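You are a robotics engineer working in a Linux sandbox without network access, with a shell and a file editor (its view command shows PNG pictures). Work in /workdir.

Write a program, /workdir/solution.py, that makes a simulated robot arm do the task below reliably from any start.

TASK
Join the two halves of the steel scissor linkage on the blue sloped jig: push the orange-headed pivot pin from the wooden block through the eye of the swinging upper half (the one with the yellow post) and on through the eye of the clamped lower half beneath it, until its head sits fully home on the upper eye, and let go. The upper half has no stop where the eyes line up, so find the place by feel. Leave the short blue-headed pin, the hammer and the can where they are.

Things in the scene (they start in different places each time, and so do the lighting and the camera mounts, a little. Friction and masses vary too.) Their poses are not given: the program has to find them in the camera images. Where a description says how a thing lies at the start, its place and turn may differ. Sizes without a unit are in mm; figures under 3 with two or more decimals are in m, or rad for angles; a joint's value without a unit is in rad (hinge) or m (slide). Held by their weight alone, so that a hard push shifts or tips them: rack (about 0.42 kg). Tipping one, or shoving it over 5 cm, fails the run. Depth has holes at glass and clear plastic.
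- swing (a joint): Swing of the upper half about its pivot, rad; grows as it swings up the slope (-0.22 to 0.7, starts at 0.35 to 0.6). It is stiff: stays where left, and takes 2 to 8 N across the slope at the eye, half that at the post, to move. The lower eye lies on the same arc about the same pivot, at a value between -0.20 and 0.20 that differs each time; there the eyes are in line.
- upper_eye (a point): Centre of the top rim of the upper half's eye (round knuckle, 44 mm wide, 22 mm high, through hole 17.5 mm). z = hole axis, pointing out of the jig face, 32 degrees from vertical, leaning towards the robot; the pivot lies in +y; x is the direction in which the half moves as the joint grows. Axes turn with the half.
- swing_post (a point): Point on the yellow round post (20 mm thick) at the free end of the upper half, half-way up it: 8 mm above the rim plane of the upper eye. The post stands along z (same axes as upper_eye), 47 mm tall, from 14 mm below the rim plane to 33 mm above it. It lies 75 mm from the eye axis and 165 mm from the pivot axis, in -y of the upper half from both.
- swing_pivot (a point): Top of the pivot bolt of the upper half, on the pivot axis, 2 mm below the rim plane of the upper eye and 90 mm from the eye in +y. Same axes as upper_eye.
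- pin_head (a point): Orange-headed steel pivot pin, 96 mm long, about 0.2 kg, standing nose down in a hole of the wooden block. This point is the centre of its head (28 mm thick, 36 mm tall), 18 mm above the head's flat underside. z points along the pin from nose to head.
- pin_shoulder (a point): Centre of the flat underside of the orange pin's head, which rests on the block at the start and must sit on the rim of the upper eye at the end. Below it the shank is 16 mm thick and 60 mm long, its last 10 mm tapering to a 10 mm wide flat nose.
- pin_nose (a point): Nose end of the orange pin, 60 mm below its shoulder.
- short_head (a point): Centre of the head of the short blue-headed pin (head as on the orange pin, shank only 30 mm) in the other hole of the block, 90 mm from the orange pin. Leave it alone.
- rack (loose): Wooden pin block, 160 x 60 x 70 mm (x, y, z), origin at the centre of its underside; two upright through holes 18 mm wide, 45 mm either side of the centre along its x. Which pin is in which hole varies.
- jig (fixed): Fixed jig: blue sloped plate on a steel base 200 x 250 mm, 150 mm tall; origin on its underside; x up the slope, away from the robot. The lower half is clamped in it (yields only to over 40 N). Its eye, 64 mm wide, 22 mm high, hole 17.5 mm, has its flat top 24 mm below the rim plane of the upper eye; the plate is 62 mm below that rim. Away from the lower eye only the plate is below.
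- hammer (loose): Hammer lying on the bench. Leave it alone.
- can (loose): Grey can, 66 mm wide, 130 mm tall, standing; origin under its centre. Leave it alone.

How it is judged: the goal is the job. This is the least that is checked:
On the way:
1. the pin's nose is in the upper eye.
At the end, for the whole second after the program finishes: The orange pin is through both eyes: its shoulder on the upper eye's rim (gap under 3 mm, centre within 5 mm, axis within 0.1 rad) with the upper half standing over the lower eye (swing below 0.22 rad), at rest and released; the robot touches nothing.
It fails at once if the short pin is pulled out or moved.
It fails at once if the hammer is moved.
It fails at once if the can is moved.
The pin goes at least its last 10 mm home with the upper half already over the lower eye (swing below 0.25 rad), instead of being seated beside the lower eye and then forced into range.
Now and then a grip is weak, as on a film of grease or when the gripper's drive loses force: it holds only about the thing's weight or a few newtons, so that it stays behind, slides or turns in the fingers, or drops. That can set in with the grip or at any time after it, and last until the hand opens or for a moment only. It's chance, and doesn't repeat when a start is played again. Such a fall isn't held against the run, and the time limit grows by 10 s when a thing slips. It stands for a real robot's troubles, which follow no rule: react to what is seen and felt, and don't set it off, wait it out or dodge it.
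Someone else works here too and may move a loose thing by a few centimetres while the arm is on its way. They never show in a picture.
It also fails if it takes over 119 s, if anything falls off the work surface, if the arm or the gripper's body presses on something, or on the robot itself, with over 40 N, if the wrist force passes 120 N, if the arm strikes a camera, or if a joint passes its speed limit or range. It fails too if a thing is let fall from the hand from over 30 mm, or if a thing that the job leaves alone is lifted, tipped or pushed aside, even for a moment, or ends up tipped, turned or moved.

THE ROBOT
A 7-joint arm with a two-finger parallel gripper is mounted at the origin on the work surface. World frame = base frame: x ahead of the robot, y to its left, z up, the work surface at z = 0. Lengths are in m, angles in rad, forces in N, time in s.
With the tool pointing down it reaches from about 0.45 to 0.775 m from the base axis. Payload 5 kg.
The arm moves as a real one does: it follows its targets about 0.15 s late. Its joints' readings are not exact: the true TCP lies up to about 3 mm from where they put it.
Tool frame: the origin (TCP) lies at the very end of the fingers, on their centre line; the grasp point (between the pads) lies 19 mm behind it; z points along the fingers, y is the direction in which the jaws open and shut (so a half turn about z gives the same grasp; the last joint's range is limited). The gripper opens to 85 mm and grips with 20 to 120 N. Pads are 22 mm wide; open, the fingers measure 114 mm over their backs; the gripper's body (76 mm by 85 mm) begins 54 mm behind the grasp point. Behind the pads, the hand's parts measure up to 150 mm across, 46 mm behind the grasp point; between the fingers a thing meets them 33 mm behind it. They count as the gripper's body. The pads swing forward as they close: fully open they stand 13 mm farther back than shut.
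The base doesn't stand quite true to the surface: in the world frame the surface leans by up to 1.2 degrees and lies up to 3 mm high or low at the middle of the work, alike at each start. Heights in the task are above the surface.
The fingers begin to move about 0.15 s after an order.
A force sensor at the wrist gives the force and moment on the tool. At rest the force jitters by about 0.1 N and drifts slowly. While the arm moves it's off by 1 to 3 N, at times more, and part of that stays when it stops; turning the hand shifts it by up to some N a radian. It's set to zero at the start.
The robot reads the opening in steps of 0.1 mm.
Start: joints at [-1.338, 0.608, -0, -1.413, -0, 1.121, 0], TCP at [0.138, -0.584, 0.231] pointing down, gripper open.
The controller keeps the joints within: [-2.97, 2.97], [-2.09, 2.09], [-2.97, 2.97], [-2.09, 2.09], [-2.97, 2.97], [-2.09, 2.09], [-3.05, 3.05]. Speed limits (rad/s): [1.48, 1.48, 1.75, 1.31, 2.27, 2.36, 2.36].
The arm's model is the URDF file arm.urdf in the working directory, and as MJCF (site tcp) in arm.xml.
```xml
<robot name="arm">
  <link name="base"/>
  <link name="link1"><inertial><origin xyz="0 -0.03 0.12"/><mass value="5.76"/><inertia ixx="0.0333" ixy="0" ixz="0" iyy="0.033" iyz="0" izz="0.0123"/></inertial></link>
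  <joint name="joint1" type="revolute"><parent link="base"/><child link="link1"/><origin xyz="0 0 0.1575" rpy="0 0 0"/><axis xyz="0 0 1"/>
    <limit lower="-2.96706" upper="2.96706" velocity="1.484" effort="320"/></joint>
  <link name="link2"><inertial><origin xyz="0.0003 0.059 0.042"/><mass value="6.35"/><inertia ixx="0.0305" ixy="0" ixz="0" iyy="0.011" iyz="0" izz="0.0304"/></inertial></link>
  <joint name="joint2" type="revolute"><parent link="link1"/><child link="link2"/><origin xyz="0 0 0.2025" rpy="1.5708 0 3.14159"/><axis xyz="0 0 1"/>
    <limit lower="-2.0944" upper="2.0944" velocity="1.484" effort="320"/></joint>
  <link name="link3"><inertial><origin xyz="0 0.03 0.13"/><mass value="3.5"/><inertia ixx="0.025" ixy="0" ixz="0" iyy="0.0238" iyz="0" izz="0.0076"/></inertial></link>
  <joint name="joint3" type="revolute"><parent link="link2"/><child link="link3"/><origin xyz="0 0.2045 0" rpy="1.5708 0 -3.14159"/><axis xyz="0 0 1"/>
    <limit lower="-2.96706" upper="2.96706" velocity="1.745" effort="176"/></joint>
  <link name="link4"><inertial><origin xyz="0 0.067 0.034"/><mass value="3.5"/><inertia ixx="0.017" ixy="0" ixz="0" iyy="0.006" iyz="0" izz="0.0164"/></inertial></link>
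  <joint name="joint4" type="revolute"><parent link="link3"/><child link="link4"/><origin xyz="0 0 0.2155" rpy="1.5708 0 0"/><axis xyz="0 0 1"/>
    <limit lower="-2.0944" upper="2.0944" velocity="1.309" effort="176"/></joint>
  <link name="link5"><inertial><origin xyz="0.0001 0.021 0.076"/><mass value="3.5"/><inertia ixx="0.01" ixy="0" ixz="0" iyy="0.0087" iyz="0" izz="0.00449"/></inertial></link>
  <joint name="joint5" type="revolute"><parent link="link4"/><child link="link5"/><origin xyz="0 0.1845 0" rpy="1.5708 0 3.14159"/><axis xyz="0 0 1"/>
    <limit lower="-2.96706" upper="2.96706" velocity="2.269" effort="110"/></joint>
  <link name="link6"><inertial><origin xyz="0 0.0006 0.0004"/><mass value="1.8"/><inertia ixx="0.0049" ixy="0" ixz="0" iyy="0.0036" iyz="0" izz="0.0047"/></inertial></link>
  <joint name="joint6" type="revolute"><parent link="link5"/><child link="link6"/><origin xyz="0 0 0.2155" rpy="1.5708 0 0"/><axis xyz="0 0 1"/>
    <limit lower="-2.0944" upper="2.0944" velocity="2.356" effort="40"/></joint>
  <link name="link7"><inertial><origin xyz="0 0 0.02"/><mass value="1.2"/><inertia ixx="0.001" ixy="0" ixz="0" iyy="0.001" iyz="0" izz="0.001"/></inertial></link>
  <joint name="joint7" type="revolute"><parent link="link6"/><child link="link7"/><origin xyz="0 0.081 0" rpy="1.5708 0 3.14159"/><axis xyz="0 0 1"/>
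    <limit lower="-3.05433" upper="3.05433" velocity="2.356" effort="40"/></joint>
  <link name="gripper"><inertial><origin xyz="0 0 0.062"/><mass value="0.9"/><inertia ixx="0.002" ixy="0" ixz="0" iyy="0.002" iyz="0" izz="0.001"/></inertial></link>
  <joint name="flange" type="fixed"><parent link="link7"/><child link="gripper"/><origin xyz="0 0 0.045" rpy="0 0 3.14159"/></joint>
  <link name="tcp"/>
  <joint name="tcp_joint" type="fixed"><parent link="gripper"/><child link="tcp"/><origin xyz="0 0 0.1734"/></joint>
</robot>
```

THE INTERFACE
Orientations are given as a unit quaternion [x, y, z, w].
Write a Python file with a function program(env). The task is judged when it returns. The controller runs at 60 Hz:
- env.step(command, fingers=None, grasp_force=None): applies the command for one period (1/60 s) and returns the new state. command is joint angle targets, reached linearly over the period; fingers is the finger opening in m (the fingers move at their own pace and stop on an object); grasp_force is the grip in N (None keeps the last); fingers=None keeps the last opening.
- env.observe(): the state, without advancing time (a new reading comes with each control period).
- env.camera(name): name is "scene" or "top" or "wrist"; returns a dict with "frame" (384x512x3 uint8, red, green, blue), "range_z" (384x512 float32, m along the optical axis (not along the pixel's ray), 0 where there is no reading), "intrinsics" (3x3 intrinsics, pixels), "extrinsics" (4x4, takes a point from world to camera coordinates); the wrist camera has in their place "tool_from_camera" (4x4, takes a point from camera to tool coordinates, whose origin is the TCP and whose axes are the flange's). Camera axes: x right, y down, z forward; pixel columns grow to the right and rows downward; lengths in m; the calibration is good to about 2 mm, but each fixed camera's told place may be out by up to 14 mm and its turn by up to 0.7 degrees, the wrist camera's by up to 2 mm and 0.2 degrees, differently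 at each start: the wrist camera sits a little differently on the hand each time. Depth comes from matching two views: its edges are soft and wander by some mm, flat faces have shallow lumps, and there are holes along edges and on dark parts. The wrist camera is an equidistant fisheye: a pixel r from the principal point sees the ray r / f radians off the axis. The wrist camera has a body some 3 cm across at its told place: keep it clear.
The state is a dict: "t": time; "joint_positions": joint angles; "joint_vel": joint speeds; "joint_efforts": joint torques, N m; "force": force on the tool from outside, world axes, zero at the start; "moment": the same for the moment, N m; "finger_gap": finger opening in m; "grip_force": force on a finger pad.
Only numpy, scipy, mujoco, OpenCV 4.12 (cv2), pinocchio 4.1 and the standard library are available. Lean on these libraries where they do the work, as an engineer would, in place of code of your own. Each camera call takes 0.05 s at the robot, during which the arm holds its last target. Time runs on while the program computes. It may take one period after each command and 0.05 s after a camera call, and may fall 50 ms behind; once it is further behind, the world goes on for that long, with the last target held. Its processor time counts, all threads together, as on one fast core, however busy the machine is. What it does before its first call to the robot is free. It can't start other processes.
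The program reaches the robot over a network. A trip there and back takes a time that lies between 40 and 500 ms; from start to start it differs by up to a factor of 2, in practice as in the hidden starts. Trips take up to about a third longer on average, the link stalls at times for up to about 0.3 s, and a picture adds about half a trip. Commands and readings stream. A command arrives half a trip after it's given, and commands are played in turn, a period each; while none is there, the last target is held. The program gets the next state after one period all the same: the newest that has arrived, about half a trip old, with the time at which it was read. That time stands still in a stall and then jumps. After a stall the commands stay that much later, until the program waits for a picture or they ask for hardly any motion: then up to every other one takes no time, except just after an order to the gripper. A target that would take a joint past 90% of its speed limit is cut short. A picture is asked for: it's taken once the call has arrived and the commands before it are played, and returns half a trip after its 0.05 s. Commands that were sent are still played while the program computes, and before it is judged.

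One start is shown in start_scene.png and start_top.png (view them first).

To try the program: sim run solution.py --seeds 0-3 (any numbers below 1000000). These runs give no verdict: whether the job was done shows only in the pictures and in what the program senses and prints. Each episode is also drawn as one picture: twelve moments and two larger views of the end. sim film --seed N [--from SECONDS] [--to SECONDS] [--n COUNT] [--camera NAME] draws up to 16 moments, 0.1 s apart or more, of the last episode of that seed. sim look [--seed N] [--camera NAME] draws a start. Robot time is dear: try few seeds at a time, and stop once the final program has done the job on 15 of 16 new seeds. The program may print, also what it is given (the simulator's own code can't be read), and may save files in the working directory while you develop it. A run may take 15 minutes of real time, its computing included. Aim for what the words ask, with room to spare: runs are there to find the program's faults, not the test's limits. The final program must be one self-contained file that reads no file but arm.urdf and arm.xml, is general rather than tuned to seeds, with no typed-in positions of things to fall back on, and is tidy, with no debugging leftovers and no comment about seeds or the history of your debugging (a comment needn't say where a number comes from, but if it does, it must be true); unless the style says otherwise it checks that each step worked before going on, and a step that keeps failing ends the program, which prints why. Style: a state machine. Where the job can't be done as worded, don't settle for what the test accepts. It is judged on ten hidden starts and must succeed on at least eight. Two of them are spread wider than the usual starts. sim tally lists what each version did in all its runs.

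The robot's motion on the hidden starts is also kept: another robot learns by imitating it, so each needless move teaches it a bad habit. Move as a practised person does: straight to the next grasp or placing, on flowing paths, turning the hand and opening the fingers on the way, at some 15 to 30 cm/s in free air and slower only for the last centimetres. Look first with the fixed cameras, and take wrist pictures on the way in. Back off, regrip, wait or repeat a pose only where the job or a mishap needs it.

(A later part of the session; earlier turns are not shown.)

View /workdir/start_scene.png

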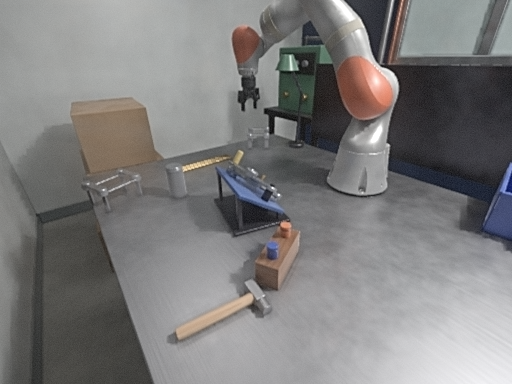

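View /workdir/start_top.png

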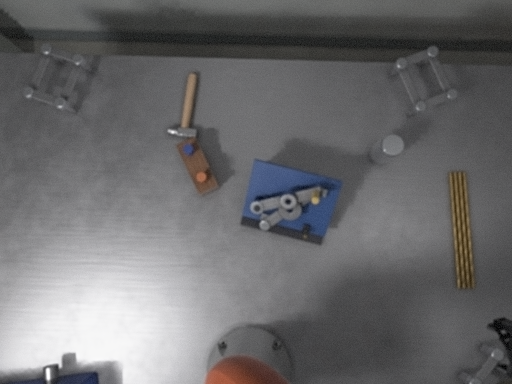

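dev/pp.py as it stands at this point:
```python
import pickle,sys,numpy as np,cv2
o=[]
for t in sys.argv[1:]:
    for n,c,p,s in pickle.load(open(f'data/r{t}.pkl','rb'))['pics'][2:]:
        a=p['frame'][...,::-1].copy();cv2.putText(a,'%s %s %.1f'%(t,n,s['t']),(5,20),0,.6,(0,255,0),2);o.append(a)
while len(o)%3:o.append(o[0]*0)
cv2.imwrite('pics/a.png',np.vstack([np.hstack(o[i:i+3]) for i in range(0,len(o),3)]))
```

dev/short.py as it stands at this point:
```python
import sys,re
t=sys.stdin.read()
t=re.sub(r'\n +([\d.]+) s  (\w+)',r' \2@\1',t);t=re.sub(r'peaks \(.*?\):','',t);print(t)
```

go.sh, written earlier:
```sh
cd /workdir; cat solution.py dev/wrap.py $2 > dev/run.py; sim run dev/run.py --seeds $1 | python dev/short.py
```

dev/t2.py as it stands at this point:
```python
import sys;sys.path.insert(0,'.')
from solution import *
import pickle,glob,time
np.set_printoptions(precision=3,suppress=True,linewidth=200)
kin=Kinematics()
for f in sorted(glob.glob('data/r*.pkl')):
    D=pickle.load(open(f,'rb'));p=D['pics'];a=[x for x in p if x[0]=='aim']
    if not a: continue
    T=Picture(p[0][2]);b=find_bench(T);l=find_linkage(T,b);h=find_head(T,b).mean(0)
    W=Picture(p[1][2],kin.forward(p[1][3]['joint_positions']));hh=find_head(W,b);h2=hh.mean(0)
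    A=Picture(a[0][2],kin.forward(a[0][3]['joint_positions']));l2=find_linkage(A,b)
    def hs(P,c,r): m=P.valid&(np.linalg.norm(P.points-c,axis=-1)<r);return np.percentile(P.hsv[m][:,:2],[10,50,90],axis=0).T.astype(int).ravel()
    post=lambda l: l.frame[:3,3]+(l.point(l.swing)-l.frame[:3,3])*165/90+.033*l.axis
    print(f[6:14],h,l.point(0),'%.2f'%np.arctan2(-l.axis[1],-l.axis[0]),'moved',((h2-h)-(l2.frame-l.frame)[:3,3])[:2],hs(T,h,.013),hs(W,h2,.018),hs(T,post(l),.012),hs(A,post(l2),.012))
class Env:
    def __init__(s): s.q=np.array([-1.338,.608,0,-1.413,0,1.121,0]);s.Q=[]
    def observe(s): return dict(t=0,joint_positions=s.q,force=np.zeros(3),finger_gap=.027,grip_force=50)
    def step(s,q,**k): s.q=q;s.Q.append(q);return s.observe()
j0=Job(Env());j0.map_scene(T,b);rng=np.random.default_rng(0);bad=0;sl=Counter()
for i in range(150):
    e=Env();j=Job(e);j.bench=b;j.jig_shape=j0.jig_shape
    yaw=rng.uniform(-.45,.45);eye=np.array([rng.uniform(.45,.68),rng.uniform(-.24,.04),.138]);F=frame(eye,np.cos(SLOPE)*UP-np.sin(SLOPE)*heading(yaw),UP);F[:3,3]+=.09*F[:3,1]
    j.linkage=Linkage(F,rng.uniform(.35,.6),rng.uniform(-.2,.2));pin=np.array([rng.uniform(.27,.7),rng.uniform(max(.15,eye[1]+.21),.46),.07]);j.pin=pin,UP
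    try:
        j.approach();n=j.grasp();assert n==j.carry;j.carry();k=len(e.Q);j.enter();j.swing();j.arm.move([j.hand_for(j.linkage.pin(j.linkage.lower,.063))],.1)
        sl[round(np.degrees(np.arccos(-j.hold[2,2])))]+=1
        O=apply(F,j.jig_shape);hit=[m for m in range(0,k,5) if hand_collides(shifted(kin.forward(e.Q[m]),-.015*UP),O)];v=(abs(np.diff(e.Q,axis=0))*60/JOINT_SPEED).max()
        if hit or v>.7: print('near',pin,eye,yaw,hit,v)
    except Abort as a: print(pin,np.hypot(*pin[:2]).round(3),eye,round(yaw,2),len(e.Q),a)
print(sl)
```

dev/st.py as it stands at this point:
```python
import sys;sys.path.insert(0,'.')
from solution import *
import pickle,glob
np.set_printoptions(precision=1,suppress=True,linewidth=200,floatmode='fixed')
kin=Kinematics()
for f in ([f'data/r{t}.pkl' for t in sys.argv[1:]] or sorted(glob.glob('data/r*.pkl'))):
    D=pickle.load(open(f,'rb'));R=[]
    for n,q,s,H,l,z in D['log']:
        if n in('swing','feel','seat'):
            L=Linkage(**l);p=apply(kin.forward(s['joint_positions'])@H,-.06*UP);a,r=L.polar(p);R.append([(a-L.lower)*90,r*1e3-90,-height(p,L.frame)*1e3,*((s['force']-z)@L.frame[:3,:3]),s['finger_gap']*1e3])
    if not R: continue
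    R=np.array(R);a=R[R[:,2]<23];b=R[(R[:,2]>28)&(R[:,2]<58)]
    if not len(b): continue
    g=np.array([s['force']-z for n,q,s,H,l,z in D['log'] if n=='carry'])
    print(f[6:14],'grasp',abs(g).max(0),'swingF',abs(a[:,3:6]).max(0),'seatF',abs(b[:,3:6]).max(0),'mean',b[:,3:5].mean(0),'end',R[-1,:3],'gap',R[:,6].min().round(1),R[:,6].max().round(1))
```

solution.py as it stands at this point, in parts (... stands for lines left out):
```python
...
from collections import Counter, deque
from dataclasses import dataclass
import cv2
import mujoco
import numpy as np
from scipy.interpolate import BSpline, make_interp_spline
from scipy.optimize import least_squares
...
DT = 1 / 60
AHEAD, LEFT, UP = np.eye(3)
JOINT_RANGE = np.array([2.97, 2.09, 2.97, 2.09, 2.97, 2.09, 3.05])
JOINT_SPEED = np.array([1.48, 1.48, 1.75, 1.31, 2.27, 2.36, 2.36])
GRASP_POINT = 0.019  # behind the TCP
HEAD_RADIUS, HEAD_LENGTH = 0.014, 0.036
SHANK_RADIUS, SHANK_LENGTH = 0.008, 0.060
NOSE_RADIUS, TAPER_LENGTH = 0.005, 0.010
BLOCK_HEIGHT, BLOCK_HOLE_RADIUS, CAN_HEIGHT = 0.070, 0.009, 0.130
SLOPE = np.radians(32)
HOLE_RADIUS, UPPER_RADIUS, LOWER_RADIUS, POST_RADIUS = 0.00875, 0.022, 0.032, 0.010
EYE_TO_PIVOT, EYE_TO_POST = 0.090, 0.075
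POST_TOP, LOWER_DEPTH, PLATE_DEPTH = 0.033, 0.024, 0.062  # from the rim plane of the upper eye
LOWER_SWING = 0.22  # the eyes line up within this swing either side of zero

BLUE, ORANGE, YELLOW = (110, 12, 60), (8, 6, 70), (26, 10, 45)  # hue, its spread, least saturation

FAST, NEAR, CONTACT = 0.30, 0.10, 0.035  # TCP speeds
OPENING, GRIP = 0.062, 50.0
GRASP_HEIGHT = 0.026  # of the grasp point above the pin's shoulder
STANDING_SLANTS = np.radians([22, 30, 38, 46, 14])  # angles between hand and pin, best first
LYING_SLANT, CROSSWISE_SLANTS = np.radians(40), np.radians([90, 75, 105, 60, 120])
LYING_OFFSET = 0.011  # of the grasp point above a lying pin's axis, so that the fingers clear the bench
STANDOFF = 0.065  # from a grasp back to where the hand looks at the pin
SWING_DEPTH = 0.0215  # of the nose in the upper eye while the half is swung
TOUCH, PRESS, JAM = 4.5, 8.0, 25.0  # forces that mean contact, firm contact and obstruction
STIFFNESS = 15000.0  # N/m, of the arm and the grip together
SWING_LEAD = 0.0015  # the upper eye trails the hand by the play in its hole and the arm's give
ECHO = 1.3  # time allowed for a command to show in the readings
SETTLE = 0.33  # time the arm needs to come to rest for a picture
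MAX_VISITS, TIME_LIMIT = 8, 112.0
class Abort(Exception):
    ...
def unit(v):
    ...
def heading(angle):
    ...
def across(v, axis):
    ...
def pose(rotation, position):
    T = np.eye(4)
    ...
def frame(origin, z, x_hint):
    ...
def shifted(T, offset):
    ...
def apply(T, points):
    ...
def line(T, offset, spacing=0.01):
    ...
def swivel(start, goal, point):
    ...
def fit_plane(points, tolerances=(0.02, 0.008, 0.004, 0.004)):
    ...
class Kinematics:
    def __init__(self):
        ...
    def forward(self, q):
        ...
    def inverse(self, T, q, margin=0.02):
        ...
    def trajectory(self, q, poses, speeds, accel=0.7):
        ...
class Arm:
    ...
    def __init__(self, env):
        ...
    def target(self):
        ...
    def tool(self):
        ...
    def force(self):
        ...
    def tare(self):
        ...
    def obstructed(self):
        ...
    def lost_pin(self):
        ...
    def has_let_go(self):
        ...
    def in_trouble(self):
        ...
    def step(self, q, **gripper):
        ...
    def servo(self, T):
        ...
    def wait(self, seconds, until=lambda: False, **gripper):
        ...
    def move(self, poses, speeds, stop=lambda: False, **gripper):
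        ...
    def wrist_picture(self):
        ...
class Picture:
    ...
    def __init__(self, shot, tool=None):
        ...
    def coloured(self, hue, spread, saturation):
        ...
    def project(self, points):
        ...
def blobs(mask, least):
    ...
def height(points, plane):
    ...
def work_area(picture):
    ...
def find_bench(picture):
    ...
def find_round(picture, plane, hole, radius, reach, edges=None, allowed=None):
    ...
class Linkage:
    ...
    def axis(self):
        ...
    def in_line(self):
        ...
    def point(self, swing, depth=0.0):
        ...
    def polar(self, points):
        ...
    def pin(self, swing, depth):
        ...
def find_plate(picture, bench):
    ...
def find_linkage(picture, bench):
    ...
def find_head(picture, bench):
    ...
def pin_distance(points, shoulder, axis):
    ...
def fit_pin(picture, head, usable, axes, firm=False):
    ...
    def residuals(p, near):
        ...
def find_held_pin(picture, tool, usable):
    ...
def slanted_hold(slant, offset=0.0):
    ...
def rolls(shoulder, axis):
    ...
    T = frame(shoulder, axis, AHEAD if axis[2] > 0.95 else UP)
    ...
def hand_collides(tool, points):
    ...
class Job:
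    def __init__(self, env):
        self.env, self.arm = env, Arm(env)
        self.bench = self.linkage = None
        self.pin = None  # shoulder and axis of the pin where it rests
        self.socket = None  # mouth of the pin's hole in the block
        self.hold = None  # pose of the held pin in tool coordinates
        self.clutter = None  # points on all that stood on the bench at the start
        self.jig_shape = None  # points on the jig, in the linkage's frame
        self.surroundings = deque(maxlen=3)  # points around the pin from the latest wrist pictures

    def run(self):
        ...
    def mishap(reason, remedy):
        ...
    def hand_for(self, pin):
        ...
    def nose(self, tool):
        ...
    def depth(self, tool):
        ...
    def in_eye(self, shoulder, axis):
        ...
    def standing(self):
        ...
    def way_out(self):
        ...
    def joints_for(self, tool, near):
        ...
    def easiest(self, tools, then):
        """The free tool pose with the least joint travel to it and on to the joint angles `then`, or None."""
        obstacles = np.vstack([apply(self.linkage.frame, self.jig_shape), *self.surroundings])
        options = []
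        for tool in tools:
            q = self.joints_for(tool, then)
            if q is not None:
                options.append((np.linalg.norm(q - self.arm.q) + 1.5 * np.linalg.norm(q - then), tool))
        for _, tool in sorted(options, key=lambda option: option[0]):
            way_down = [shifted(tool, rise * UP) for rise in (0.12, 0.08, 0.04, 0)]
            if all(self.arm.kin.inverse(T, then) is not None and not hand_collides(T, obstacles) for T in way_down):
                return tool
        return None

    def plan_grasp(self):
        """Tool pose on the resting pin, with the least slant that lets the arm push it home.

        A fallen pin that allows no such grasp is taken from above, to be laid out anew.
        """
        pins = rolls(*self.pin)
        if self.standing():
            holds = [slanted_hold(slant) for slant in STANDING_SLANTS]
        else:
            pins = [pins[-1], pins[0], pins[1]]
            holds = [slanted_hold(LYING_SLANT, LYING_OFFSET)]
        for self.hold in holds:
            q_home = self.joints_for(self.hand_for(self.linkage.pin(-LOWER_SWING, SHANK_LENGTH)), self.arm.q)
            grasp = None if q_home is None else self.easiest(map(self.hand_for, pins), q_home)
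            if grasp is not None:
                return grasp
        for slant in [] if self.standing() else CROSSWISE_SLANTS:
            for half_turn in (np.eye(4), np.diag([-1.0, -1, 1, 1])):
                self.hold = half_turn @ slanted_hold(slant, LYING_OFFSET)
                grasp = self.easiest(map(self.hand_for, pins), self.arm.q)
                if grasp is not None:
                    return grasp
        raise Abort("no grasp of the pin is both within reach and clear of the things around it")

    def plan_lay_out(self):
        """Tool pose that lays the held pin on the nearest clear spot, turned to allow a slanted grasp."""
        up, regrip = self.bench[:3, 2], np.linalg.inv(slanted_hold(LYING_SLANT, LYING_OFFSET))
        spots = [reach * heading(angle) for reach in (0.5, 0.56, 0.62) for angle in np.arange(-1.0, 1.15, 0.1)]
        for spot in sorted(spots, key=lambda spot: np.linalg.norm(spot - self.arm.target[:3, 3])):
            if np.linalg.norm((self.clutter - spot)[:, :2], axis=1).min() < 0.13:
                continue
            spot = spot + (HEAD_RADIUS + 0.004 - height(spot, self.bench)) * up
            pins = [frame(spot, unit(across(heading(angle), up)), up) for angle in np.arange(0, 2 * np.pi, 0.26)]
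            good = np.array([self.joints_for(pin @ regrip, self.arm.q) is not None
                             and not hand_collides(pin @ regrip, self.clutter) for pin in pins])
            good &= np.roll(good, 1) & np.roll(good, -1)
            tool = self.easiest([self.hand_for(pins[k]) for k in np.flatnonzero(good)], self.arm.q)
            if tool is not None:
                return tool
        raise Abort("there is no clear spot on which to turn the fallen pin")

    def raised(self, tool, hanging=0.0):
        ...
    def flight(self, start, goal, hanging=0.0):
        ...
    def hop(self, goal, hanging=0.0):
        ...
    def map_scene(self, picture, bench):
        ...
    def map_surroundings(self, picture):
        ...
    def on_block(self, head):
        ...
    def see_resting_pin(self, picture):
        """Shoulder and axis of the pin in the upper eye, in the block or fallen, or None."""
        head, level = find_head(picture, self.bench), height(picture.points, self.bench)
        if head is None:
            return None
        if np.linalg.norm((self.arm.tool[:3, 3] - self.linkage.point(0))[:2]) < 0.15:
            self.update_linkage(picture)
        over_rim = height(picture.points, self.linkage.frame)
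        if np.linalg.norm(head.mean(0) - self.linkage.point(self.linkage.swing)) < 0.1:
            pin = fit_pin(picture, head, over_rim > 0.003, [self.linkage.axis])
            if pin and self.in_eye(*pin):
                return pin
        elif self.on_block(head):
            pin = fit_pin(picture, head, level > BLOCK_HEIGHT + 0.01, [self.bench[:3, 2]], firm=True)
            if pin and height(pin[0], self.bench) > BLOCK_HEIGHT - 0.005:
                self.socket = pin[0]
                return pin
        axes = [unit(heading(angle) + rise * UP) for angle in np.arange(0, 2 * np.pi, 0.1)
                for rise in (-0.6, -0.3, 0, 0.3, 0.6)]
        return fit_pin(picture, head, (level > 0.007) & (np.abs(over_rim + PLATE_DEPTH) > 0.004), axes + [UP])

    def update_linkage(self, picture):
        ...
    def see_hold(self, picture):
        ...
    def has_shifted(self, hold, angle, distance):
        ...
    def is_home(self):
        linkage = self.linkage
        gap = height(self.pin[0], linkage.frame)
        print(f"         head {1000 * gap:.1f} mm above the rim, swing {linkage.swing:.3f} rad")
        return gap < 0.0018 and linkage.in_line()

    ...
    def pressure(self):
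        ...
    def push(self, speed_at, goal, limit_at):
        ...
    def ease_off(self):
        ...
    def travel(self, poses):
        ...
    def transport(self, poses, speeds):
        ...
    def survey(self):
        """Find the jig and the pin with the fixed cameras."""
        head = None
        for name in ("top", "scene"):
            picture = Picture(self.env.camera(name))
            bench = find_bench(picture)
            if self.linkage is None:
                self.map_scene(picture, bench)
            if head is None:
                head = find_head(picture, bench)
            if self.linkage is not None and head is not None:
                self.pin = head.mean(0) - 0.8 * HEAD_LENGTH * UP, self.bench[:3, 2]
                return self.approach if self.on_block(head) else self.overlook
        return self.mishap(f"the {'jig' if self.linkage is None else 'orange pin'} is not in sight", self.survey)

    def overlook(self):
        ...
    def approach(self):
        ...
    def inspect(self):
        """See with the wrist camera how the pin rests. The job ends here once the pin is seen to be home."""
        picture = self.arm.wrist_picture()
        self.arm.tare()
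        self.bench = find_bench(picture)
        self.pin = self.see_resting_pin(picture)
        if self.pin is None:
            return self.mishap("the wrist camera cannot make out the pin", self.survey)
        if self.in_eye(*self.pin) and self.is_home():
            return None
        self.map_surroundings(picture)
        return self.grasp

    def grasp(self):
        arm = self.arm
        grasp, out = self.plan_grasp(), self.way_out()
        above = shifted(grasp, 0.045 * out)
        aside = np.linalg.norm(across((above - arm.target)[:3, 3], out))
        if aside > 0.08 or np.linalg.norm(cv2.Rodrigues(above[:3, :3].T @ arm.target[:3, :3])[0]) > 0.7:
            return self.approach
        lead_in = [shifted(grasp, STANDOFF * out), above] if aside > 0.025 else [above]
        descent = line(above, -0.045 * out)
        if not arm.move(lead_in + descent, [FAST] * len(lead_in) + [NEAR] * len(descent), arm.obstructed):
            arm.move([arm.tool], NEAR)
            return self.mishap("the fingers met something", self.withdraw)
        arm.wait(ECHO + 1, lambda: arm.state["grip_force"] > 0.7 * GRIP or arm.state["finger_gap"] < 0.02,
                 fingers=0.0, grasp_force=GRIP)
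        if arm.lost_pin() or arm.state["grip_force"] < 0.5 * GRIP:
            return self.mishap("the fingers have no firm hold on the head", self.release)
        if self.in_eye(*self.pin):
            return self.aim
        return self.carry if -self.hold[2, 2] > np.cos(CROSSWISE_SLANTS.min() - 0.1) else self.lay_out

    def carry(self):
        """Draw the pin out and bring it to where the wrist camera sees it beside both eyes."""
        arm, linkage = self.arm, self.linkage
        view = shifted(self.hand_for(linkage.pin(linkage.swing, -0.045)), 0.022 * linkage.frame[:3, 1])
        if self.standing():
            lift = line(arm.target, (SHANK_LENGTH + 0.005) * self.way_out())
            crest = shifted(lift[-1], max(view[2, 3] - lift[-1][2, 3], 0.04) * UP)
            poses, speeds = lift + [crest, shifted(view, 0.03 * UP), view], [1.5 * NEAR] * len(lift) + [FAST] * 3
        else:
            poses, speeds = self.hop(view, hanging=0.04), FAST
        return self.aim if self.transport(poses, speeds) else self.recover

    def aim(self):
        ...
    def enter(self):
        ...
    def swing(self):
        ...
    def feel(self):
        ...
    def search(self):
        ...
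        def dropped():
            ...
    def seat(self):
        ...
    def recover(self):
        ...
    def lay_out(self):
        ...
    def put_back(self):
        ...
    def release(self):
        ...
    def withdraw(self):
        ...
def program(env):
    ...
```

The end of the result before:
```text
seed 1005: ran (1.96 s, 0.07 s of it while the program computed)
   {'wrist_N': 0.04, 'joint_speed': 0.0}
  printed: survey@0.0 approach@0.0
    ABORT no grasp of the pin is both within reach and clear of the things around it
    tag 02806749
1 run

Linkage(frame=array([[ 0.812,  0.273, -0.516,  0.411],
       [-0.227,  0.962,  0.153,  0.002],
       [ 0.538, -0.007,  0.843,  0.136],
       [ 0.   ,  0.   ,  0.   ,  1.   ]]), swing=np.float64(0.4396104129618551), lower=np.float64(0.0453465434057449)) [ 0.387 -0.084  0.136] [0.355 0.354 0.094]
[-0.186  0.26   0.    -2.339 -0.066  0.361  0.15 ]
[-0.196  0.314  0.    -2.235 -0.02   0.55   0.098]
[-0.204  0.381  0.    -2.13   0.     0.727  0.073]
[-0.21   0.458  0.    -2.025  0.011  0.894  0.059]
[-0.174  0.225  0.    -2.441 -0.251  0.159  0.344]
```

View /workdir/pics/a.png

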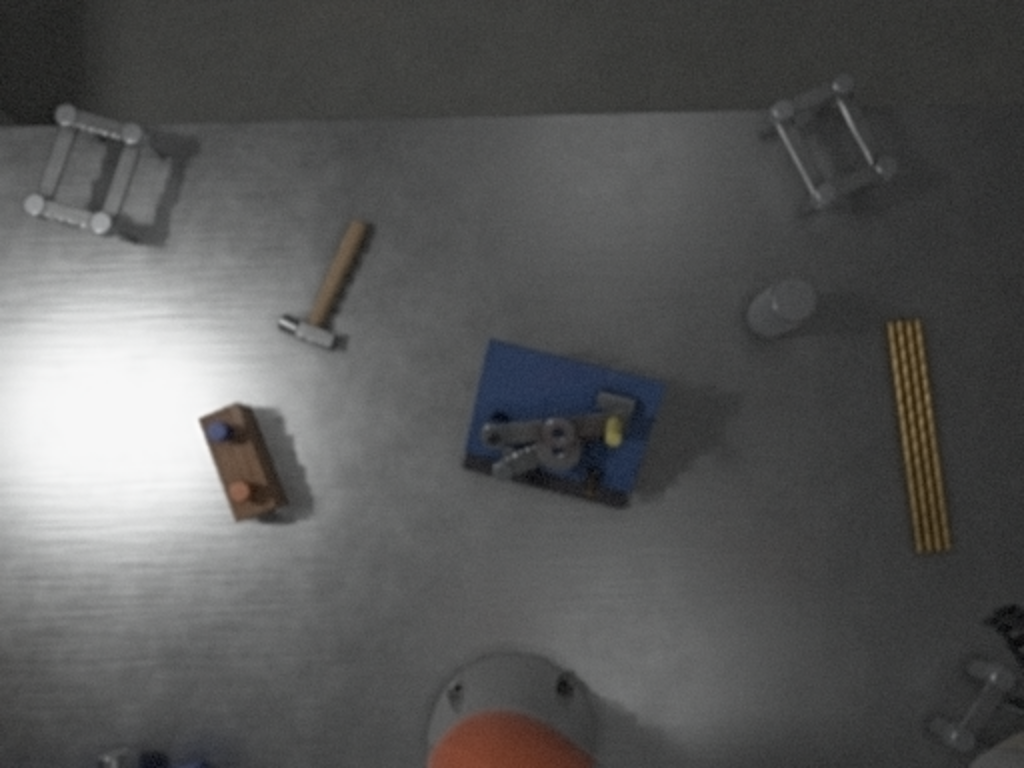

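```bash
cd /workdir; python - <<'E'
exec(open('dev/ed.py').read())
def between(a,b,new):
    i=s.index(a);j=s.index(b,i);r(s[i:j],new)
r("[22, 30, 38, 46, 14]","[22, 30, 38, 46, 54, 62, 14]")
r("LYING_SLANT, CROSSWISE_SLANTS = np.radians(40),","LYING_SLANTS, CROSSWISE_SLANTS = np.radians([40, 48, 56, 62]),")
between("    def plan_grasp(","        raise Abort(\"no grasp",'''    def usable_holds(self, slants, offset=0.0):
        """Yield the holds with which the arm can push the pin home, each with its joint angles there."""
        lowest = -LOWER_SWING if self.linkage.lower is None else self.linkage.lower - 0.1
        for slant in slants:
            hold = slanted_hold(slant, offset)
            q_home = self.joints_for(self.linkage.pin(lowest, SHANK_LENGTH) @ np.linalg.inv(hold), self.arm.q)
            if q_home is not None:
                yield hold, q_home

    def lying_hold(self):
        for usable in self.usable_holds(LYING_SLANTS, LYING_OFFSET):
            return usable
        raise Abort("the jig is out of reach with any grasp of a fallen pin")

    def plan_grasp(self):
        """Tool pose on the resting pin, with the least slant that lets the arm push it home.

        A fallen pin that allows no such grasp is taken crosswise from above, to be laid out anew.
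        """
        pins = rolls(*self.pin)
        if self.standing():
            holds = self.usable_holds(STANDING_SLANTS)
        else:
            pins, holds = [pins[-1], pins[0], pins[1]], [self.lying_hold()]
        self.crosswise = False
        for self.hold, q_home in holds:
            grasp = self.easiest(map(self.hand_for, pins), q_home)
            if grasp is not None:
                return grasp
        self.crosswise = True
        for slant in [] if self.standing() else CROSSWISE_SLANTS:
            for half_turn in (np.eye(4), np.diag([-1.0, -1, 1, 1])):
                self.hold = half_turn @ slanted_hold(slant, LYING_OFFSET)
                grasp = self.easiest(map(self.hand_for, pins), self.arm.q)
                if grasp is not None:
                    return grasp
''')
r("np.linalg.inv(slanted_hold(LYING_SLANT, LYING_OFFSET))","np.linalg.inv(self.lying_hold()[0])")
r("self.carry if -self.hold[2, 2] > np.cos(CROSSWISE_SLANTS.min() - 0.1) else self.lay_out","self.lay_out if self.crosswise else self.carry")
r("        self.clutter = None  #","        self.crosswise = False  # whether that hold only serves to lay the pin out anew\n        self.clutter = None  #")
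r("        self.surroundings = deque","        self.neighbours = []  # tall things beside the pin, until the wrist camera has seen them\n        self.surroundings = deque")
r("*self.surroundings])","*(self.surroundings or self.neighbours)])")
r('''                return self.approach if self.on_block''','''                aside = np.linalg.norm((self.clutter - self.pin[0])[:, :2], axis=1)
                tall = height(self.clutter, self.bench) > BLOCK_HEIGHT + 0.015
                self.neighbours = [self.clutter[tall & (aside > 0.04) & (aside < 0.13)]]
                return self.approach if self.on_block''')
r('''        view = shifted(self.hand_for(linkage.pin(linkage.swing, -0.045)), 0.022 * linkage.frame[:3, 1])
''','''        up_slope = np.interp(np.degrees(np.arccos(-self.hold[2, 2])), [35, 62], [0, 0.035])
        view = shifted(self.hand_for(linkage.pin(linkage.swing, -0.045)), linkage.frame[:3, :2] @ [up_slope, 0.022])
''')
E
sed -i 's/uniform(.45,.68)/uniform(.33,.74)/; s/^for f in sorted(glob.glob(.data\/r\*.pkl.)):/for f in ["data\/r04485279.pkl"]:/; s/eye\[1\]+.21/eye[1]+.24/; s/uniform(.27,.7)/uniform(.25,.72)/;s/range(150)/range(300)/' dev/t2.py; OMP_NUM_THREADS=1 python dev/t2.py
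echo 'STANDING_SLANTS=np.radians([54])' > dev/f54.py; echo 'STANDING_SLANTS=np.radians([62])' > dev/f62.py
bash dev/go.sh 1005; python dev/st.py 02806749; bash dev/go.sh 16 dev/f54.py;  bash dev/go.sh 1005 dev/f62.py; python dev/st.py 02806749 00567582; sed -i 's/\[2:\]/[1:]/' dev/pp.py; python dev/pp.py 00567582 02806749
```

View /workdir/pics/a.png

```text
04485279 [0.49  0.336 0.094] [ 0.542 -0.222  0.141] -0.03 moved [0.002 0.003] [ 11  11  11 115 122 129] [ 10  10  11 113 134 143] [27 27 28 78 92 96] [ 26  26  27  89 109 115]
Counter({22: 188, 30: 36, 46: 30, 38: 20, 54: 17, 62: 9})
seed 1005: ran (23.05 s, 0.12 s of it while the program computed)
   {'wrist_N': 17.11, 'joint_speed': 0.32}
  printed: survey@0.0 approach@0.0 inspect@5.0 grasp@6.0 carry@7.7 aim@10.4 enter@11.3 swing@12.8 feel@14.2 seat@16.1 release@19.3 withdraw@19.9 inspect@20.7
             head -0.1 mm above the rim, swing -0.024 rad
    DONE 21.575
    tag 02806749
seed 1005 drawn, picture: /workdir/pics/film_61_1005.png
1 run

02806749 grasp [2.5 4.9 5.7] swingF [3.2 5.9 2.4] seatF [2.6 2.3 2.6] mean [2.1 1.5] end [-1.5 -0.2 60.3] gap 26.6 26.6
seed 16: ran (23.37 s, 0.37 s of it while the program computed)
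   {'wrist_N': 16.45, 'joint_speed': 0.35}
  printed: survey@0.0 approach@0.0 inspect@4.8 grasp@5.7 carry@7.5 aim@10.0 enter@10.9 swing@12.5 feel@14.1 seat@16.0 release@19.6 withdraw@20.1 inspect@20.9
             head -0.0 mm above the rim, swing -0.015 rad
    DONE 21.9167
    tag 00567582
seed 16 drawn, picture: /workdir/pics/film_62_16.png
1 run

seed 1005: ran (23.42 s, 0.35 s of it while the program computed)
   {'wrist_N': 15.09, 'joint_speed': 0.37}
  printed: survey@0.0 approach@0.0 inspect@5.0 grasp@5.9 carry@7.7 aim@10.4 enter@11.3 swing@12.9 feel@14.3 seat@16.4 release@19.6 withdraw@20.2 inspect@20.9
             head -0.3 mm above the rim, swing 0.015 rad
    DONE 21.925
    tag 02806749
seed 1005 drawn, picture: /workdir/pics/film_63_1005.png
1 run

02806749 grasp [2.5 4.8 4.7] swingF [3.2 6.8 2.9] seatF [1.9 4.0 4.0] mean [0.5 3.0] end [-1.7 -0.9 60.2] gap 26.6 26.6
00567582 grasp [3.4 6.3 3.7] swingF [3.1 5.8 2.1] seatF [2.3 3.8 2.8] mean [1.6 2.7] end [-1.4 -0.7 60.7] gap 26.6 26.6
```

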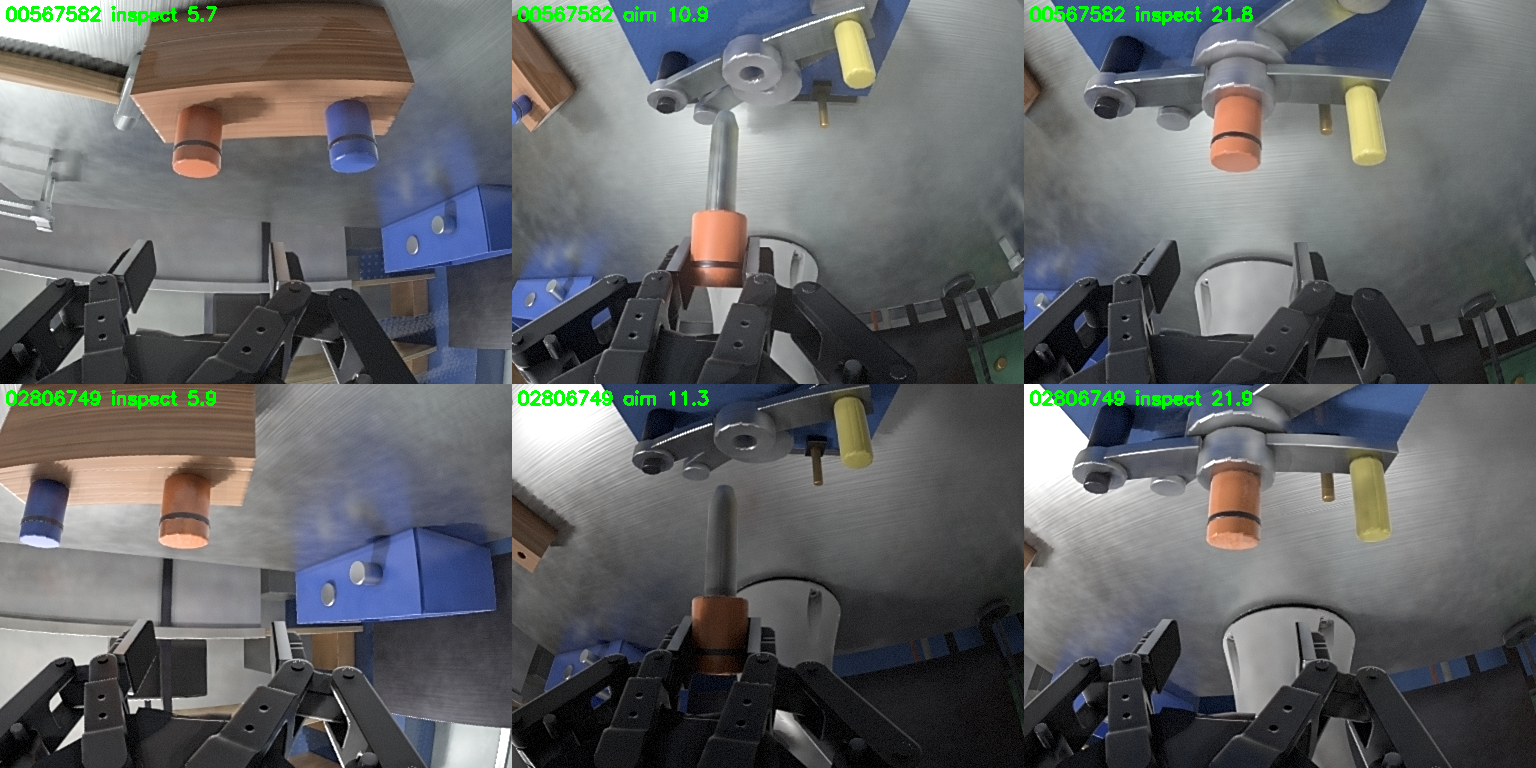

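```bash
cd /workdir; python - <<'E'
exec(open('dev/ed.py').read())
def between(a,b,new):
    i=s.index(a);j=s.index(b,i);r(s[i:j],new)
between("        if np.linalg.norm((self.arm.tool[:3, 3] - self.linkage.point(0))[:2]) < 0.15:","        elif self.on_block(head):",'''        over_rim = height(picture.points, self.linkage.frame)
        if np.linalg.norm(head.mean(0) - self.linkage.point(0)) < 0.12:
            pin = fit_pin(picture, head, over_rim > 0.003, [self.linkage.axis])
            if pin:
                # A pin in the upper eye hides the hole, but its own axis shows where the half stands.
                crossing = pin[0] - height(pin[0], self.linkage.frame) * pin[1]
                self.linkage.swing = np.clip(self.linkage.polar(crossing)[0], *SWING_RANGE)
                if self.in_eye(*pin):
                    return pin
''')
r('''        self.map_surroundings(picture)
''','''        if not self.standing() and np.linalg.norm((self.arm.tool[:3, 3] - self.linkage.point(0))[:2]) < 0.15:
            self.update_linkage(picture)
        self.map_surroundings(picture)
''')
r("LOWER_SWING = ","SWING_RANGE = (-0.22, 0.7)\nLOWER_SWING = ")
r("return gap < 0.0018 and","return -0.005 < gap < 0.002 and")
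E
cat > dev/t4.py <<'E'
import sys;sys.path.insert(0,'.')
from solution import *
import pickle,glob
class Env:
    def observe(s): return S
for f in sorted(glob.glob('data/r*.pkl')):
    D=pickle.load(open(f,'rb'));_,_,c,S=D['pics'][-1];j=Job(Env());j.linkage=Linkage(**D['log'][-1][4]);P=Picture(c,j.arm.tool);j.bench=find_bench(P)
    j.pin=j.see_resting_pin(P);L=j.linkage
    print(f[6:14],j.in_eye(*j.pin),'lower %.3f dr %.1f tilt %.3f'%(L.lower,L.polar(j.pin[0])[1]*1e3-90,np.arccos(j.pin[1]@L.axis)),end='');assert j.is_home()
E
OMP_NUM_THREADS=1 python dev/t4.py; bash dev/go.sh 23 dev/f_swing.py; bash dev/go.sh 24-25 dev/f_drop.py
```

```text
00014291 True lower -0.129 dr 0.1 tilt 0.006         head -0.1 mm above the rim, swing -0.144 rad
00090028 True lower 0.189 dr 0.0 tilt 0.011         head 0.4 mm above the rim, swing 0.167 rad
00180175 True lower -0.160 dr -0.1 tilt 0.012         head -0.3 mm above the rim, swing -0.171 rad
00567582 True lower -0.012 dr -0.6 tilt 0.004         head 0.1 mm above the rim, swing -0.031 rad
00584961 True lower 0.004 dr 0.2 tilt 0.009         head -0.1 mm above the rim, swing -0.014 rad
00627852 True lower 0.021 dr -0.3 tilt 0.002         head 0.3 mm above the rim, swing 0.004 rad
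00633055 True lower 0.026 dr -0.2 tilt 0.013         head -0.3 mm above the rim, swing 0.010 rad
00682293 True lower -0.028 dr 0.2 tilt 0.029         head 0.3 mm above the rim, swing 0.006 rad
00730592 True lower -0.169 dr -0.4 tilt 0.016         head 0.4 mm above the rim, swing -0.179 rad
00823637 True lower -0.184 dr -0.1 tilt 0.018         head 0.4 mm above the rim, swing -0.193 rad
00882043 True lower -0.017 dr -0.1 tilt 0.004         head -0.2 mm above the rim, swing -0.035 rad
01062107 True lower -0.063 dr 0.0 tilt 0.008         head -0.0 mm above the rim, swing -0.082 rad
01204564 True lower 0.149 dr -0.1 tilt 0.008         head -0.3 mm above the rim, swing 0.136 rad
01207087 True lower -0.167 dr 0.1 tilt 0.010         head 0.7 mm above the rim, swing -0.188 rad
01317985 True lower 0.005 dr -0.4 tilt 0.008         head -0.8 mm above the rim, swing -0.032 rad
01364167 True lower -0.011 dr -0.1 tilt 0.013         head -0.0 mm above the rim, swing -0.027 rad
01519358 True lower 0.201 dr -0.7 tilt 0.020         head 0.1 mm above the rim, swing 0.174 rad
02279795 True lower -0.084 dr 0.0 tilt 0.001         head -0.2 mm above the rim, swing -0.103 rad
02628450 True lower -0.150 dr 0.3 tilt 0.023         head 0.4 mm above the rim, swing -0.162 rad
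02806749 True lower -0.004 dr -1.0 tilt 0.005         head 0.1 mm above the rim, swing -0.024 rad
03239862 True lower 0.184 dr -0.3 tilt 0.018         head 0.1 mm above the rim, swing 0.168 rad
03270741 True lower -0.033 dr 0.0 tilt 0.019         head 0.7 mm above the rim, swing -0.045 rad
04067334 True lower -0.136 dr -0.2 tilt 0.003         head 0.2 mm above the rim, swing -0.157 rad
04485279 True lower 0.055 dr -0.1 tilt 0.041         head 0.7 mm above the rim, swing -0.042 rad
seed 23: ran (29.78 s, 0.38 s of it while the program computed)
   {'wrist_N': 25.8, 'joint_speed': 0.43}
  printed: survey@0.0 approach@0.0 inspect@4.7 grasp@5.7 carry@7.6 aim@10.2 enter@11.2 swing@12.8
             the upper half did not follow the hand release@14.4 withdraw@14.4 inspect@15.2
             head 35.9 mm above the rim, swing 0.401 rad grasp@16.2 aim@17.9 enter@19.0 swing@19.6 feel@20.6 seat@22.7 release@25.8 withdraw@26.4 inspect@27.1
             head 0.2 mm above the rim, swing 0.078 rad
    DONE 28.1833
    tag 02555112
seed 23 drawn, picture: /workdir/pics/film_64_23.png
1 run

seed 24: ran (47.87 s, 0.76 s of it while the program computed)
   {'wrist_N': 23.85, 'joint_speed': 0.6}
  printed: survey@0.0 approach@0.0 inspect@5.5 grasp@6.7 carry@8.7 recover@11.3
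             the pin has slipped out of the fingers inspect@11.7 grasp@12.9 approach@12.9 inspect@14.6 grasp@15.8 lay_out@17.8 release@21.8 withdraw@22.7 inspect@23.5 grasp@24.6 approach@24.6 inspect@26.9 grasp@28.2 carry@30.2 aim@33.1 enter@34.3 swing@35.9 feel@37.9 seat@40.0 release@43.5 withdraw@44.3 inspect@45.0
             head 0.2 mm above the rim, swing -0.182 rad
    DONE 46.2333
    tag 00956148
seed 25: ran (34.26 s, 0.46 s of it while the program computed)
   {'wrist_N': 27.53, 'joint_speed': 0.39}
  printed: survey@0.0 approach@0.0 inspect@5.2 grasp@6.3 carry@8.4 recover@10.3
             the pin has slipped out of the fingers inspect@10.8 grasp@11.9 approach@11.9 inspect@13.5 grasp@14.7 carry@16.6 aim@20.0 enter@21.1 swing@22.9 feel@24.4 seat@26.5 release@30.0 withdraw@30.7 inspect@31.5
             head 0.1 mm above the rim, swing 0.018 rad
    DONE 32.625
    tag 00524853
seed 24 drawn, picture: /workdir/pics/film_66_24.png
seed 25 drawn, picture: /workdir/pics/film_66_25.png
2 run
```

```bash
cd /workdir; awk 'length>120{print FNR}' solution.py; sim run solution.py --seeds 2000-2015 | python dev/short.py | sed 's/survey@0.0 approach@0.0//' | grep -v drawn
python - <<'E'
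import glob,cv2,numpy as np
o=[]
for s in range(2000,2016):
    f=glob.glob(f'pics/film_*_{s}.png');a=cv2.resize(cv2.imread(f[0])[675:,:600],(400,300)) if f else np.zeros((300,400,3),'u1');cv2.putText(a,str(s),(320,20),0,.7,(0,255,0),2);o.append(a)
cv2.imwrite('pics/a.png',np.vstack([np.hstack(o[i:i+4]) for i in range(0,16,4)]))
E
sim tally
```

View /workdir/pics/a.png

```text
seed 2000: ran (23.75 s, 0.17 s of it while the program computed)
   {'wrist_N': 31.33, 'joint_speed': 0.56}
  printed:  inspect@5.0 grasp@6.3 carry@8.2 aim@10.5 enter@11.7 swing@13.3 feel@14.6 seat@16.8 release@19.6 withdraw@20.3 inspect@21.1
             head 0.7 mm above the rim, swing 0.108 rad
    Done: the pin is home through both eyes.
seed 2001: ran (24.84 s, 0.21 s of it while the program computed)
   {'wrist_N': 33.21, 'joint_speed': 0.42}
  printed:  inspect@5.2 grasp@6.4 carry@8.4 aim@11.2 enter@12.3 swing@14.0 feel@15.7 seat@17.8 release@20.6 withdraw@21.4 inspect@22.1
             head 0.6 mm above the rim, swing 0.001 rad
    Done: the pin is home through both eyes.
seed 2002: ran (26.3 s, 0.22 s of it while the program computed)
   {'wrist_N': 29.97, 'joint_speed': 0.45}
  printed:  inspect@5.4 grasp@6.6 carry@8.6 aim@11.5 enter@12.7 swing@14.4 feel@15.8 seat@17.9 release@22.0 withdraw@22.8 inspect@23.5
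             head -0.6 mm above the rim, swing -0.061 rad
    Done: the pin is home through both eyes.
seed 2003: ran (25.52 s, 0.22 s of it while the program computed)
   {'wrist_N': 32.29, 'joint_speed': 0.32}
  printed:  inspect@5.5 grasp@6.7 carry@8.7 aim@11.7 enter@12.9 swing@14.6 feel@15.8 seat@18.0 release@21.2 withdraw@22.0 inspect@22.8
             head 0.0 mm above the rim, swing 0.126 rad
    Done: the pin is home through both eyes.
seed 2004: ran (23.13 s, 0.17 s of it while the program computed)
   {'wrist_N': 33.29, 'joint_speed': 0.59}
  printed:  inspect@4.6 grasp@5.7 carry@7.6 aim@9.7 enter@10.7 swing@12.4 feel@13.5 seat@15.5 release@19.0 withdraw@19.8 inspect@20.5
             head -0.0 mm above the rim, swing 0.035 rad
    Done: the pin is home through both eyes.
seed 2005: ran (24.49 s, 0.17 s of it while the program computed)
   {'wrist_N': 26.86, 'joint_speed': 0.48}
  printed:  inspect@5.0 grasp@6.2 carry@8.2 aim@10.5 enter@11.8 swing@13.4 feel@14.6 seat@16.8 release@20.2 withdraw@21.0 inspect@21.8
             head -0.0 mm above the rim, swing 0.066 rad
    Done: the pin is home through both eyes.
seed 2006: ran (32.37 s, 0.29 s of it while the program computed)
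   {'wrist_N': 27.21, 'joint_speed': 0.5}
  printed:  inspect@4.8 grasp@5.8 carry@7.8 aim@10.2 enter@11.2 swing@12.8 feel@14.3
             the nose stands on the lower eye's face search@15.0
             the pin has shifted in the fingers release@15.9 withdraw@16.8 inspect@17.5
             head 37.1 mm above the rim, swing 0.201 rad grasp@18.7 aim@20.7 enter@21.7 swing@22.4 feel@22.9 seat@25.0 release@28.4 withdraw@29.1 inspect@29.8
             head -0.0 mm above the rim, swing 0.073 rad
    Done: the pin is home through both eyes.
seed 2007: ran (23.68 s, 0.23 s of it while the program computed)
   {'wrist_N': 24.55, 'joint_speed': 0.45}
  printed:  inspect@4.7 grasp@5.7 carry@7.5 aim@10.3 enter@11.4 swing@12.9 feel@14.5 seat@16.5 release@19.8 withdraw@20.4 inspect@21.2
             head -0.1 mm above the rim, swing 0.029 rad
    Done: the pin is home through both eyes.
seed 2008: ran (21.27 s, 0.17 s of it while the program computed)
   {'wrist_N': 21.56, 'joint_speed': 0.35}
  printed:  inspect@4.3 grasp@5.2 carry@7.0 aim@9.3 enter@10.2 swing@11.8 feel@12.9 seat@14.9 release@17.6 withdraw@18.1 inspect@18.7
             head 0.9 mm above the rim, swing 0.091 rad
    Done: the pin is home through both eyes.
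seed 2009: ran (22.31 s, 0.17 s of it while the program computed)
   {'wrist_N': 22.1, 'joint_speed': 0.38}
  printed:  inspect@5.0 grasp@5.9 carry@7.7 aim@10.4 enter@11.3 swing@12.9 feel@14.2 seat@16.2 release@18.7 withdraw@19.2 inspect@20.0
             head 0.6 mm above the rim, swing 0.041 rad
    Done: the pin is home through both eyes.
seed 2010: ran (24.16 s, 0.15 s of it while the program computed)
   {'wrist_N': 31.59, 'joint_speed': 0.37}
  printed:  inspect@5.0 grasp@6.1 carry@8.1 aim@10.7 enter@11.9 swing@13.6 feel@14.8 seat@17.0 release@19.9 withdraw@20.6 inspect@21.4
             head 0.4 mm above the rim, swing 0.054 rad
    Done: the pin is home through both eyes.
seed 2011: ran (24.04 s, 0.17 s of it while the program computed)
   {'wrist_N': 30.17, 'joint_speed': 0.46}
  printed:  inspect@4.9 grasp@6.0 carry@7.8 aim@10.6 enter@11.7 swing@13.3 feel@14.8 seat@16.9 release@20.0 withdraw@20.7 inspect@21.4
             head 0.0 mm above the rim, swing 0.047 rad
    Done: the pin is home through both eyes.
seed 2012: ran (22.53 s, 0.17 s of it while the program computed)
   {'wrist_N': 24.21, 'joint_speed': 0.39}
  printed:  inspect@4.5 grasp@5.4 carry@7.2 aim@9.7 enter@10.6 swing@12.1 feel@13.8 seat@15.8 release@18.9 withdraw@19.4 inspect@20.1
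             head 0.2 mm above the rim, swing -0.072 rad
    Done: the pin is home through both eyes.
seed 2013: ran (22.54 s, 0.16 s of it while the program computed)
   {'wrist_N': 28.33, 'joint_speed': 0.38}
  printed:  inspect@4.5 grasp@5.6 carry@7.5 aim@9.5 enter@10.6 swing@12.2 feel@13.8 seat@15.9 release@18.5 withdraw@19.2 inspect@19.9
             head 0.8 mm above the rim, swing 0.053 rad
    Done: the pin is home through both eyes.
seed 2014: ran (24.96 s, 0.17 s of it while the program computed)
   {'wrist_N': 38.78, 'joint_speed': 0.48}
  printed:  inspect@5.2 grasp@6.3 carry@8.4 aim@11.4 enter@12.6 swing@14.2 feel@15.5 seat@17.6 release@20.6 withdraw@21.4 inspect@22.2
             head 0.3 mm above the rim, swing 0.148 rad
    Done: the pin is home through both eyes.
seed 2015: ran (24.75 s, 0.17 s of it while the program computed)
   {'wrist_N': 38.84, 'joint_speed': 0.42}
  printed:  inspect@5.0 grasp@6.2 carry@8.2 aim@10.7 enter@11.9 swing@13.6 feel@15.4 seat@17.6 release@20.4 withdraw@21.3 inspect@22.0
             head 0.5 mm above the rim, swing -0.169 rad
    Done: the pin is home through both eyes.
16 run

versions 1-8: 34 runs
version 9, dev/run.py: 2 runs, on seeds 5,19; peak wrist force 38 N, highest fall 1 mm, largest shift of a thing to be left alone 0 mm
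version 10, dev/run.py: 2 runs, on seeds 8-9; peak wrist force 32 N, highest fall 0 mm, largest shift of a thing to be left alone 0 mm
version 11, dev/run.py: 2 runs, on seeds 8-9; peak wrist force 25 N, highest fall 0 mm, largest shift of a thing to be left alone 0 mm
version 12, dev/run.py: 3 runs, on seeds 20-22; peak wrist force 37 N, highest fall 0 mm, largest shift of a thing to be left alone 0 mm
version 13, solution.py: 16 runs, on seeds 1000-1015; peak wrist force 32 N, highest fall 0 mm, largest shift of a thing to be left alone 0 mm
version 14, dev/run.py: 1 runs, on seeds 1005; peak wrist force 0 N, highest fall 0 mm, largest shift of a thing to be left alone 0 mm
version 15, dev/run.py: 1 runs, on seeds 1005; peak wrist force 17 N, highest fall 0 mm, largest shift of a thing to be left alone 0 mm
version 16, dev/run.py: 1 runs, on seeds 16; peak wrist force 16 N, highest fall 0 mm, largest shift of a thing to be left alone 0 mm
version 17, dev/run.py: 1 runs, on seeds 1005; peak wrist force 15 N, highest fall 0 mm, largest shift of a thing to be left alone 0 mm
version 18, dev/run.py: 1 runs, on seeds 23; peak wrist force 26 N, highest fall 0 mm, largest shift of a thing to be left alone 0 mm
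version 19, dev/run.py: 2 runs, on seeds 24-25; peak wrist force 28 N, highest fall 182 mm, largest shift of a thing to be left alone 0 mm
version 20, solution.py as it stands: 16 runs, on seeds 2000-2015; peak wrist force 39 N, highest fall 0 mm, largest shift of a thing to be left alone 0 mm
```

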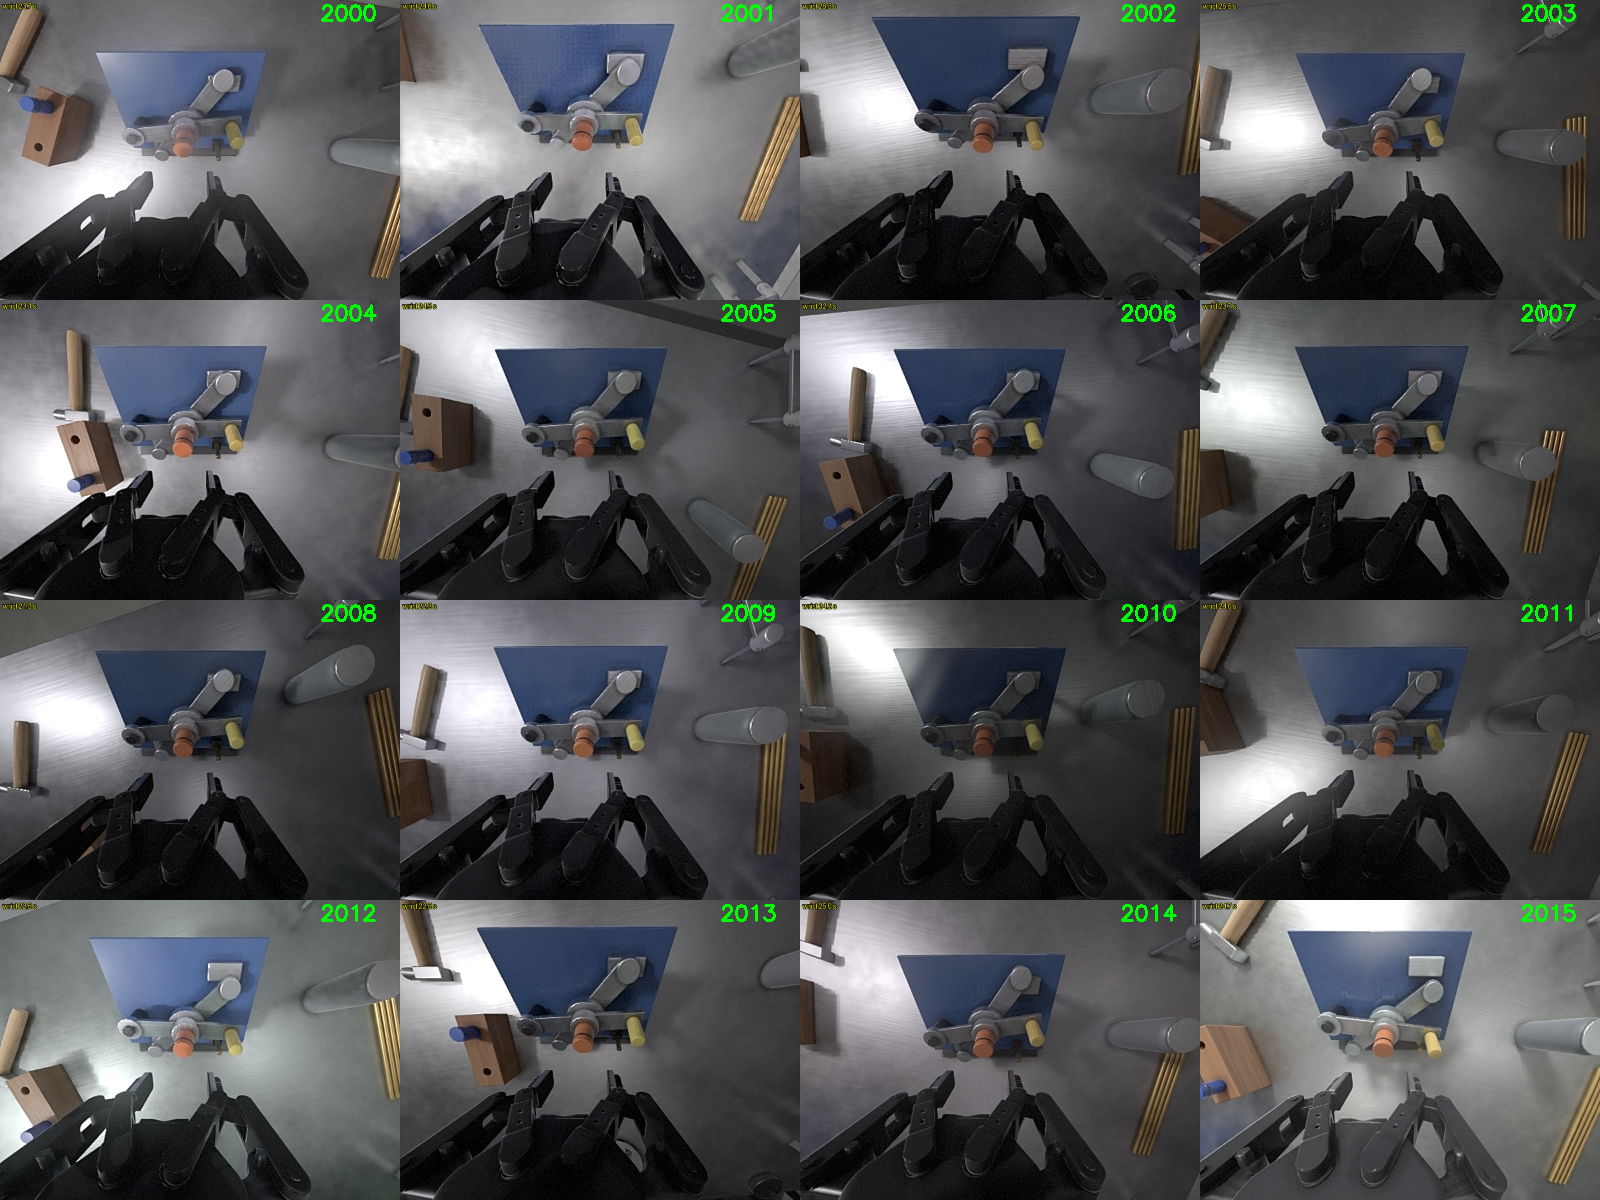

